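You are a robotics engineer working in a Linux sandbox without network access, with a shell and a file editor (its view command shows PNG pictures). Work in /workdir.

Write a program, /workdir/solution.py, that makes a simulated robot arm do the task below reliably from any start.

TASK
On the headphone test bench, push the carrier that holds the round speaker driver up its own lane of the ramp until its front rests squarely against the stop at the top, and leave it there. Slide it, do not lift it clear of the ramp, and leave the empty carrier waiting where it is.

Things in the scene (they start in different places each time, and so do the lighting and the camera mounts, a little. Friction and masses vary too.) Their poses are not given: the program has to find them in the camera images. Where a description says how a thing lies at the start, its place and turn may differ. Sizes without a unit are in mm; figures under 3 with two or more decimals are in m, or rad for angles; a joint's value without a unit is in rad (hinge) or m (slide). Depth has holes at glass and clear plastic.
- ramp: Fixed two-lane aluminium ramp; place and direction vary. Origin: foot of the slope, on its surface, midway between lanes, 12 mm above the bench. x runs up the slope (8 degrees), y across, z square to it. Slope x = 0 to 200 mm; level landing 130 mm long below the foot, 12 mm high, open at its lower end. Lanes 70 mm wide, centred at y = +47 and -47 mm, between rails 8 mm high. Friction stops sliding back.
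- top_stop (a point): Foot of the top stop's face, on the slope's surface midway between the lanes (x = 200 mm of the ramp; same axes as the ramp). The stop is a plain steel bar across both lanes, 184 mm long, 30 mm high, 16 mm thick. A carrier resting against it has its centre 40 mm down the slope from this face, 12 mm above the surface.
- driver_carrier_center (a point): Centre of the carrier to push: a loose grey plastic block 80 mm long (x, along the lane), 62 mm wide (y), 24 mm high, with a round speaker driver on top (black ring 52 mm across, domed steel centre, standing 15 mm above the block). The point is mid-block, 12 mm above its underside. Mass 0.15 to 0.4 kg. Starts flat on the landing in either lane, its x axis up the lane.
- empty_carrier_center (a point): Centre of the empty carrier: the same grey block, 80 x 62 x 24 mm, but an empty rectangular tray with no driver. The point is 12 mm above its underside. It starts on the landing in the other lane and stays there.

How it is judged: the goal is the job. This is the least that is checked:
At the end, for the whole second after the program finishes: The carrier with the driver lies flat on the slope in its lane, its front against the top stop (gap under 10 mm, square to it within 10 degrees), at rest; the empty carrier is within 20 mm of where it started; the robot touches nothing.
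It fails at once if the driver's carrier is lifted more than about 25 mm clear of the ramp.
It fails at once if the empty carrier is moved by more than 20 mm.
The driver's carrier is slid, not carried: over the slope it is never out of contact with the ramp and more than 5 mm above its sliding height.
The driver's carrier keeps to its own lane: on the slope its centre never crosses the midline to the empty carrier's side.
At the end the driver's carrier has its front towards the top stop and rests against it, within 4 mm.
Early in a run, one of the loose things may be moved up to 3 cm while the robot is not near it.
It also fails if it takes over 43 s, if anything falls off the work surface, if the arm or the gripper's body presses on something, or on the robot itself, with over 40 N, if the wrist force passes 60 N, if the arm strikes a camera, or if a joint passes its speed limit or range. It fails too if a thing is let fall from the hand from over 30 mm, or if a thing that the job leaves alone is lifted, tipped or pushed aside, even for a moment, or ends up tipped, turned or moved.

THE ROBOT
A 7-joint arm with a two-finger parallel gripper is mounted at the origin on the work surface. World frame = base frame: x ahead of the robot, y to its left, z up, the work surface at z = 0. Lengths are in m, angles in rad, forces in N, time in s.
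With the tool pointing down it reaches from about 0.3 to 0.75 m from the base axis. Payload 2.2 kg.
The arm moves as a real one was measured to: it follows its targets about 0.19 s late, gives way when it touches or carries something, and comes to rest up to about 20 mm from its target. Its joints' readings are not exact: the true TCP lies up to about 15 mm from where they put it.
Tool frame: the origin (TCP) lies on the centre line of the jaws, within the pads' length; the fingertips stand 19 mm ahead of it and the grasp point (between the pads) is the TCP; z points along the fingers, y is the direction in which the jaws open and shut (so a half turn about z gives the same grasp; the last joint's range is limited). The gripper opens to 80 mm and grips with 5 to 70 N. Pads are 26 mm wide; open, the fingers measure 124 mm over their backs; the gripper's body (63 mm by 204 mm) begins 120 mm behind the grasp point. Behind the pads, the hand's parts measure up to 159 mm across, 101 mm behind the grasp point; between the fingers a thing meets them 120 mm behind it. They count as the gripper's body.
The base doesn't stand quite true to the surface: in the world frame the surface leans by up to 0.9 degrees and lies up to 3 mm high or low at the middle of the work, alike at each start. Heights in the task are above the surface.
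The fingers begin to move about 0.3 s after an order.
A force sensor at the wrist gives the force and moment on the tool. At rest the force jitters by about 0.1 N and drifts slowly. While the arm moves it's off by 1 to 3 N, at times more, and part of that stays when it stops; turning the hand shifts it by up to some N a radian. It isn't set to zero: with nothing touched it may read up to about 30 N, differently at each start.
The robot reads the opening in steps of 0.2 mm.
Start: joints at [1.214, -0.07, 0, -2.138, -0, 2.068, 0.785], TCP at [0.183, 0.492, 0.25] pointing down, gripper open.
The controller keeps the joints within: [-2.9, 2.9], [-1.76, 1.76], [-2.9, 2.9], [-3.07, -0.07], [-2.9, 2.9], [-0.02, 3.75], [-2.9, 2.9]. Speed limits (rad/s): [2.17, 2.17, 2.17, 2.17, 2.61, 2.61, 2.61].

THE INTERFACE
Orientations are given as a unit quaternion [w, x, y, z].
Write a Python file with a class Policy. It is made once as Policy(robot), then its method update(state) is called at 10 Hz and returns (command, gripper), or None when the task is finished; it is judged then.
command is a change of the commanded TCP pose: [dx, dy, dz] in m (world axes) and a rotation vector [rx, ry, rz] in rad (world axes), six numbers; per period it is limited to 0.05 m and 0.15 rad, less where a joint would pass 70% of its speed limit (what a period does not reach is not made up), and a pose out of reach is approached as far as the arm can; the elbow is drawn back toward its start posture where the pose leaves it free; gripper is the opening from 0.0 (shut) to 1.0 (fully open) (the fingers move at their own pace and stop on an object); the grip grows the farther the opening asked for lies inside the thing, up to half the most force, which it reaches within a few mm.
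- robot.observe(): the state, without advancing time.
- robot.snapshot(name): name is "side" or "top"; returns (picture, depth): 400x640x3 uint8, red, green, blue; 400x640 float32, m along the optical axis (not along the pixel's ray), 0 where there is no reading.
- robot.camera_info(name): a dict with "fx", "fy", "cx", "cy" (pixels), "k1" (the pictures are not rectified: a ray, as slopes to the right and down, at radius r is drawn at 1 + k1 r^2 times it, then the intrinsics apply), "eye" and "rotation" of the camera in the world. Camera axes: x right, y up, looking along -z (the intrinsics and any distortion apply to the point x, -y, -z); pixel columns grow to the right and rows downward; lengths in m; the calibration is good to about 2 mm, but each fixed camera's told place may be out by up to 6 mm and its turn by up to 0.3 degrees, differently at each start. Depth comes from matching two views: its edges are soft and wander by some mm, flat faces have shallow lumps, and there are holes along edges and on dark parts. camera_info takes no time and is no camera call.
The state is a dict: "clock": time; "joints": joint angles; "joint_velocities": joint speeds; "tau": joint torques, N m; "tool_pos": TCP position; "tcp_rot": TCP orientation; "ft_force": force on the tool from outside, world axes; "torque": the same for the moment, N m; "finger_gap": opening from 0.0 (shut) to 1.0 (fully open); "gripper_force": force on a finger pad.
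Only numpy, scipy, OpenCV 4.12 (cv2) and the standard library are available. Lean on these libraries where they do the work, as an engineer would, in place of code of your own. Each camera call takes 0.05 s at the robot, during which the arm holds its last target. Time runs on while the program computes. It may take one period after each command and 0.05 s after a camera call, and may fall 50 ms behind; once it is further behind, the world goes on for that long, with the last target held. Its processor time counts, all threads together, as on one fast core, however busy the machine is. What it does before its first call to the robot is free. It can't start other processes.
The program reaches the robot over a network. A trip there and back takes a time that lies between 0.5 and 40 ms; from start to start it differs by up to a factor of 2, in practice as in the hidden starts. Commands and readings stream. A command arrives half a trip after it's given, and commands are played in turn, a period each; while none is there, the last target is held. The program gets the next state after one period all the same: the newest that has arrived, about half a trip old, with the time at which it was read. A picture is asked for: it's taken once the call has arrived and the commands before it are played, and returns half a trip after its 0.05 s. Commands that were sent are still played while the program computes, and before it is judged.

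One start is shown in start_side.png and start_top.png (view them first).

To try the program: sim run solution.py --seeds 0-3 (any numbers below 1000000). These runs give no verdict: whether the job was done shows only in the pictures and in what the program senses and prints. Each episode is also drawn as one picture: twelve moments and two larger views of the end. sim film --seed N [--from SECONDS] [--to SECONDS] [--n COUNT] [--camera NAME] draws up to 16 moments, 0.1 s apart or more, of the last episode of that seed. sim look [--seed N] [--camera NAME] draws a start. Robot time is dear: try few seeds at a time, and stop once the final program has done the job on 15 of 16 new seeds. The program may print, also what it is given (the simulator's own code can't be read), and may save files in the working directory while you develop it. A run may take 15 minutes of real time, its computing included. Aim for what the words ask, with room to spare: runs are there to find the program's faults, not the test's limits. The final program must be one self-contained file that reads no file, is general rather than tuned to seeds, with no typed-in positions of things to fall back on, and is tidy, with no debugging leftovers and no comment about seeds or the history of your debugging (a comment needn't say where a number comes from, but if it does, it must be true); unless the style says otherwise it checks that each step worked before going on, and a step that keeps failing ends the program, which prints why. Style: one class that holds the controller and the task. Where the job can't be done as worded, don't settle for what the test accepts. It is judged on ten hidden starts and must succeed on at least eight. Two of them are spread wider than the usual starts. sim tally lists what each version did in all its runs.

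View /workdir/start_side.png

View /workdir/start_top.png

```bash
cd /workdir; ls -la; sim --help; sim run --help; sim look --help; python -V; nproc
```

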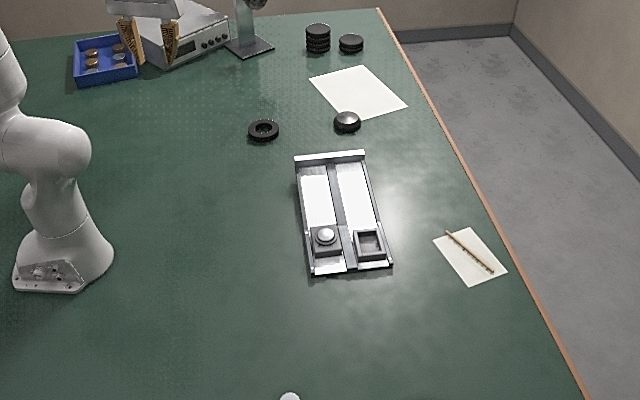

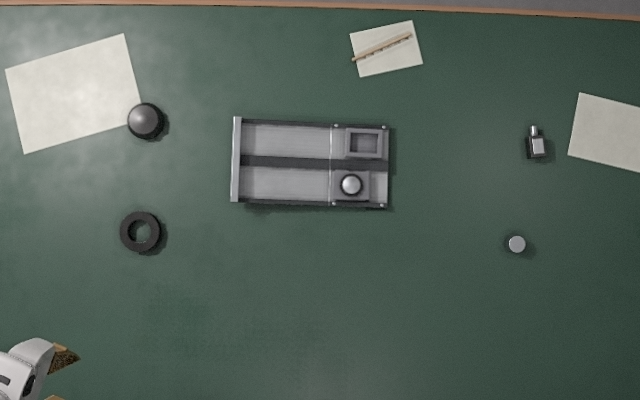

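```text
total 652
drwxr-xr-x  3 agent agent   4096 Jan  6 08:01 .
drwxr-xr-x 23 root  root    4096 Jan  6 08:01 ..
drwxr-xr-x  2 agent agent   4096 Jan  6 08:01 pics
-rw-r--r--  1 agent agent 355101 Jan  1  1970 start_side.png
-rw-r--r--  1 agent agent 298169 Jan  1  1970 start_top.png
usage: sim [-h] {run,look,film,tally} ...

positional arguments:
  {run,look,film,tally}

options:
  -h, --help            show this help message and exit
usage: sim run [-h] [--seeds SEEDS] [--film] program

positional arguments:
  program

options:
  -h, --help     show this help message and exit
  --seeds SEEDS
  --film
usage: sim look [-h] [--seed SEED] [--camera CAMERA]

options:
  -h, --help       show this help message and exit
  --seed SEED
  --camera CAMERA
Python 3.13.15
4
```

```bash
cd /workdir; mkdir -p data; cat > probe.py <<'E'
import numpy as np, pickle, time, os
class Policy:
    def __init__(s, robot):
        s.r=robot
    def update(s, st):
        d={'st':st}
        for c in ('top','side'):
            d[c]=[s.r.snapshot(c) for i in range(3)]
            d[c+'_i']=s.r.camera_info(c)
        n=len(os.listdir('data'))
        pickle.dump(d,open(f'data/p{n}_{os.getpid()}.pkl','wb'))
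        print(st, d['top_i'], d['side_i'])
        return None
E
sim run probe.py --seeds 0-5; ls data pics; for i in 6 7 8; do sim look --seed $i; done
```

```text
seed 0: ran (1.68 s)
  peaks (forces smoothed over 0.04 s; joint_speed as a share of its limit): {'wrist_N': 0.05, 'joint_speed': 0.0}
  printed:
    {'clock': 0.0, 'joints': array([ 1.21399926e+00, -6.75417682e-02,  1.95632325e-06, -2.14435764e+00,
           -2.31036166e-07,  2.06742511e+00,  7.85001878e-01]), 'joint_velocities': array([-1.38522166e-03, -3.79043998e-04, -1.04212408e-03, -1.24430784e-06,
            7.55240685e-04,  2.38033430e-03,  2.85442116e-04]), 'tau': array([-3.75214203e-01, -2.88853672e+01, -4.47934771e-01,  2.37433171e+01,
            5.55588241e-01,  2.71069996e+00,  2.29502514e-02]), 'tool_pos': array([0.18235265, 0.48921105, 0.24577058]), 'tcp_rot': array([ 0.00267841,  0.82135403,  0.57039943, -0.0038565 ]), 'ft_force': array([  3.58348447,   6.68764326, -11.1890558 ]), 'torque': array([ 0.17009121, -0.22181483, -0.08057868]), 'gripper_force': 0.0, 'finger_gap': 1.0000372670807454} {'fx': 547.8304509246859, 'fy': 547.8304509246859, 'cx': 309.9978377453928, 'cy': 191.14015139846273, 'k1': -0.08415158253472906, 'eye': array([0.4778573 , 0.02288711, 1.19757855]), 'rotation': array([-0.70412924, -0.02292546,  0.02155587,  0.70937422])} {'fx': 503.5445774309168, 'fy': 503.5445774309168, 'cx': 318.40873436512976, 'cy': 199.05118677564943, 'k1': -0.06701871229808147, 'eye': array([ 0.4723686 , -0.78882304,  0.84755431]), 'rotation': array([ 0.91902786,  0.39087171, -0.01685403, -0.04819799])}
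seed 1: ran (1.67 s)
  peaks (forces smoothed over 0.04 s; joint_speed as a share of its limit): {'wrist_N': 0.05, 'joint_speed': 0.0}
  printed:
    {'clock': 0.0, 'joints': array([ 1.21400051e+00, -6.75406258e-02,  2.17917750e-07, -2.14435888e+00,
            1.21094993e-07,  2.06742841e+00,  7.84999414e-01]), 'joint_velocities': array([-0.00118902,  0.00011923,  0.00151765,  0.00115945,  0.00092366,
            0.00136192,  0.00066983]), 'tau': array([-3.73601857e-01, -2.88733698e+01, -4.42167188e-01,  2.37575987e+01,
            5.66275362e-01,  2.71530780e+00,  2.27624046e-02]), 'tool_pos': array([0.18235294, 0.48921133, 0.24576969]), 'tcp_rot': array([ 0.00267796,  0.82135352,  0.57040017, -0.00385625]), 'ft_force': array([ 0.94069724, -6.51799004, -2.88909319]), 'torque': array([-0.07091188,  0.01169765, -0.07165113]), 'gripper_force': 0.0, 'finger_gap': 1.0000372670807454} {'fx': 547.8304509246859, 'fy': 547.8304509246859, 'cx': 309.9978377453928, 'cy': 191.14015139846273, 'k1': -0.08415158253472906, 'eye': array([0.46061   , 0.03336713, 1.2188961 ]), 'rotation': array([-0.69938253, -0.02775837,  0.02364001,  0.71381699])} {'fx': 503.5445774309168, 'fy': 503.5445774309168, 'cx': 318.40873436512976, 'cy': 199.05118677564943, 'k1': -0.06701871229808147, 'eye': array([ 0.47211176, -0.77455723,  0.86203931]), 'rotation': array([ 0.9203299 ,  0.38565513, -0.00920147, -0.06463998])}
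seed 2: ran (1.65 s)
  peaks (forces smoothed over 0.04 s; joint_speed as a share of its limit): {'wrist_N': 0.05, 'joint_speed': 0.0}
  printed:
    {'clock': 0.0, 'joints': array([ 1.21400218e+00, -6.75405831e-02,  1.01963940e-06, -2.14435775e+00,
           -1.23510649e-06,  2.06742941e+00,  7.85000245e-01]), 'joint_velocities': array([ 0.00079284,  0.00065454,  0.00087309, -0.00097938,  0.00075803,
            0.00067733,  0.00025509]), 'tau': array([-3.75430641e-01, -2.88843820e+01, -4.60098235e-01,  2.37431862e+01,
            5.58875053e-01,  2.71151420e+00,  9.97317854e-03]), 'tool_pos': array([0.18235226, 0.48921238, 0.24577028]), 'tcp_rot': array([ 0.00267789,  0.82135287,  0.57040112, -0.00385503]), 'ft_force': array([-0.26971428, -2.36662868, -9.64005891]), 'torque': array([ 0.07939485,  0.14023968, -0.03842913]), 'gripper_force': 0.0, 'finger_gap': 1.0000372670807454} {'fx': 547.8304509246859, 'fy': 547.8304509246859, 'cx': 309.9978377453928, 'cy': 191.14015139846273, 'k1': -0.08415158253472906, 'eye': array([0.47210383, 0.0502994 , 1.22413953]), 'rotation': array([ 0.71215005,  0.01672804, -0.03141866, -0.70112434])} {'fx': 503.5445774309168, 'fy': 503.5445774309168, 'cx': 318.40873436512976, 'cy': 199.05118677564943, 'k1': -0.06701871229808147, 'eye': array([ 0.46865124, -0.77072113,  0.88385679]), 'rotation': array([ 0.92555307,  0.3738864 , -0.0215337 , -0.05564867])}
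seed 3: ran (1.68 s)
  peaks (forces smoothed over 0.04 s; joint_speed as a share of its limit): {'wrist_N': 0.05, 'joint_speed': 0.0}
  printed:
    {'clock': 0.0, 'joints': array([ 1.21400098e+00, -6.75408074e-02, -2.25393539e-07, -2.14435789e+00,
            1.79880047e-06,  2.06742775e+00,  7.85000638e-01]), 'joint_velocities': array([ 9.24947795e-05,  9.19343015e-04, -1.95734423e-04, -6.66990233e-04,
            1.08008963e-04, -4.72856972e-04,  8.01248356e-05]), 'tau': array([-3.63250164e-01, -2.88792588e+01, -4.53834530e-01,  2.37322296e+01,
            5.58563143e-01,  2.71847779e+00,  2.52663109e-02]), 'tool_pos': array([0.18235266, 0.48921167, 0.24577019]), 'tcp_rot': array([ 0.00267721,  0.82135409,  0.57039935, -0.00385646]), 'ft_force': array([3.19991815, 0.08764412, 0.49515155]), 'torque': array([ 0.00146591, -0.04783445, -0.02810584]), 'gripper_force': 0.0, 'finger_gap': 1.0000372670807454} {'fx': 547.8304509246859, 'fy': 547.8304509246859, 'cx': 309.9978377453928, 'cy': 191.14015139846273, 'k1': -0.08415158253472906, 'eye': array([0.48514324, 0.03349768, 1.22481734]), 'rotation': array([ 0.71504998,  0.01841925, -0.00849663, -0.69877898])} {'fx': 503.5445774309168, 'fy': 503.5445774309168, 'cx': 318.40873436512976, 'cy': 199.05118677564943, 'k1': -0.06701871229808147, 'eye': array([ 0.45192569, -0.7649725 ,  0.84860371]), 'rotation': array([ 0.92099948,  0.3854055 , -0.01986618, -0.0531779 ])}
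seed 4: ran (1.7 s)
  peaks (forces smoothed over 0.04 s; joint_speed as a share of its limit): {'wrist_N': 0.05, 'joint_speed': 0.0}
  printed:
    {'clock': 0.0, 'joints': array([ 1.21400080e+00, -6.75405733e-02,  6.67638838e-07, -2.14435689e+00,
            3.81121897e-07,  2.06742766e+00,  7.84997933e-01]), 'joint_velocities': array([-4.31452400e-04, -4.19186982e-04, -5.46917185e-04,  3.15183615e-04,
            6.22587525e-04,  7.47362492e-05,  7.66461243e-05]), 'tau': array([-3.71125170e-01, -2.88940916e+01, -4.58218765e-01,  2.37453864e+01,
            5.53105382e-01,  2.72730852e+00,  7.06681261e-03]), 'tool_pos': array([0.18235273, 0.48921203, 0.24577052]), 'tcp_rot': array([ 0.00267754,  0.82135292,  0.57040103, -0.00385582]), 'ft_force': array([-8.0778623 , -0.76704899, -2.39087581]), 'torque': array([ 0.01662966,  0.24232682, -0.08279134]), 'gripper_force': 0.0, 'finger_gap': 1.0000372670807454} {'fx': 547.8304509246859, 'fy': 547.8304509246859, 'cx': 309.9978377453928, 'cy': 191.14015139846273, 'k1': -0.08415158253472906, 'eye': array([0.46170702, 0.02024959, 1.22221457]), 'rotation': array([ 0.7104622 ,  0.03403774, -0.01994998, -0.70262856])} {'fx': 503.5445774309168, 'fy': 503.5445774309168, 'cx': 318.40873436512976, 'cy': 199.05118677564943, 'k1': -0.06701871229808147, 'eye': array([ 0.48792065, -0.80176319,  0.87627148]), 'rotation': array([ 0.92176201,  0.38675783, -0.0049811 , -0.02735627])}
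seed 5: ran (1.67 s)
  peaks (forces smoothed over 0.04 s; joint_speed as a share of its limit): {'wrist_N': 0.05, 'joint_speed': 0.0}
  printed:
    {'clock': 0.0, 'joints': array([ 1.21400107e+00, -6.75418951e-02,  3.43512493e-07, -2.14435979e+00,
            6.17921288e-07,  2.06742610e+00,  7.84997555e-01]), 'joint_velocities': array([-7.01612021e-04, -1.01269584e-03,  4.77035982e-04, -2.21596459e-05,
            6.99408400e-04, -1.34868242e-03, -7.01247426e-04]), 'tau': array([-3.66121089e-01, -2.88970056e+01, -4.47222968e-01,  2.37267073e+01,
            5.50940425e-01,  2.70853467e+00,  2.78462044e-02]), 'tool_pos': array([0.18235217, 0.48921061, 0.24576974]), 'tcp_rot': array([ 0.00267834,  0.82135286,  0.57040111, -0.00385717]), 'ft_force': array([ 1.44723031, -7.83576208, -1.56218628]), 'torque': array([-0.45341732, -0.14766319,  0.33969443]), 'gripper_force': 0.0, 'finger_gap': 1.0000372670807454} {'fx': 547.8304509246859, 'fy': 547.8304509246859, 'cx': 309.9978377453928, 'cy': 191.14015139846273, 'k1': -0.08415158253472906, 'eye': array([0.47045372, 0.04524941, 1.20988875]), 'rotation': array([-0.70124868, -0.01563031,  0.02540974,  0.7122923 ])} {'fx': 503.5445774309168, 'fy': 503.5445774309168, 'cx': 318.40873436512976, 'cy': 199.05118677564943, 'k1': -0.06701871229808147, 'eye': array([ 0.45520455, -0.77789243,  0.86767674]), 'rotation': array([ 0.91783185,  0.39099108, -0.01205698, -0.06756695])}
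6 run
data:
p0_871.pkl
p1_875.pkl
p2_872.pkl
p3_874.pkl
p4_1848.pkl
p5_1847.pkl

pics:
picture: /workdir/pics/look_1.png
picture: /workdir/pics/look_2.png
picture: /workdir/pics/look_3.png
```

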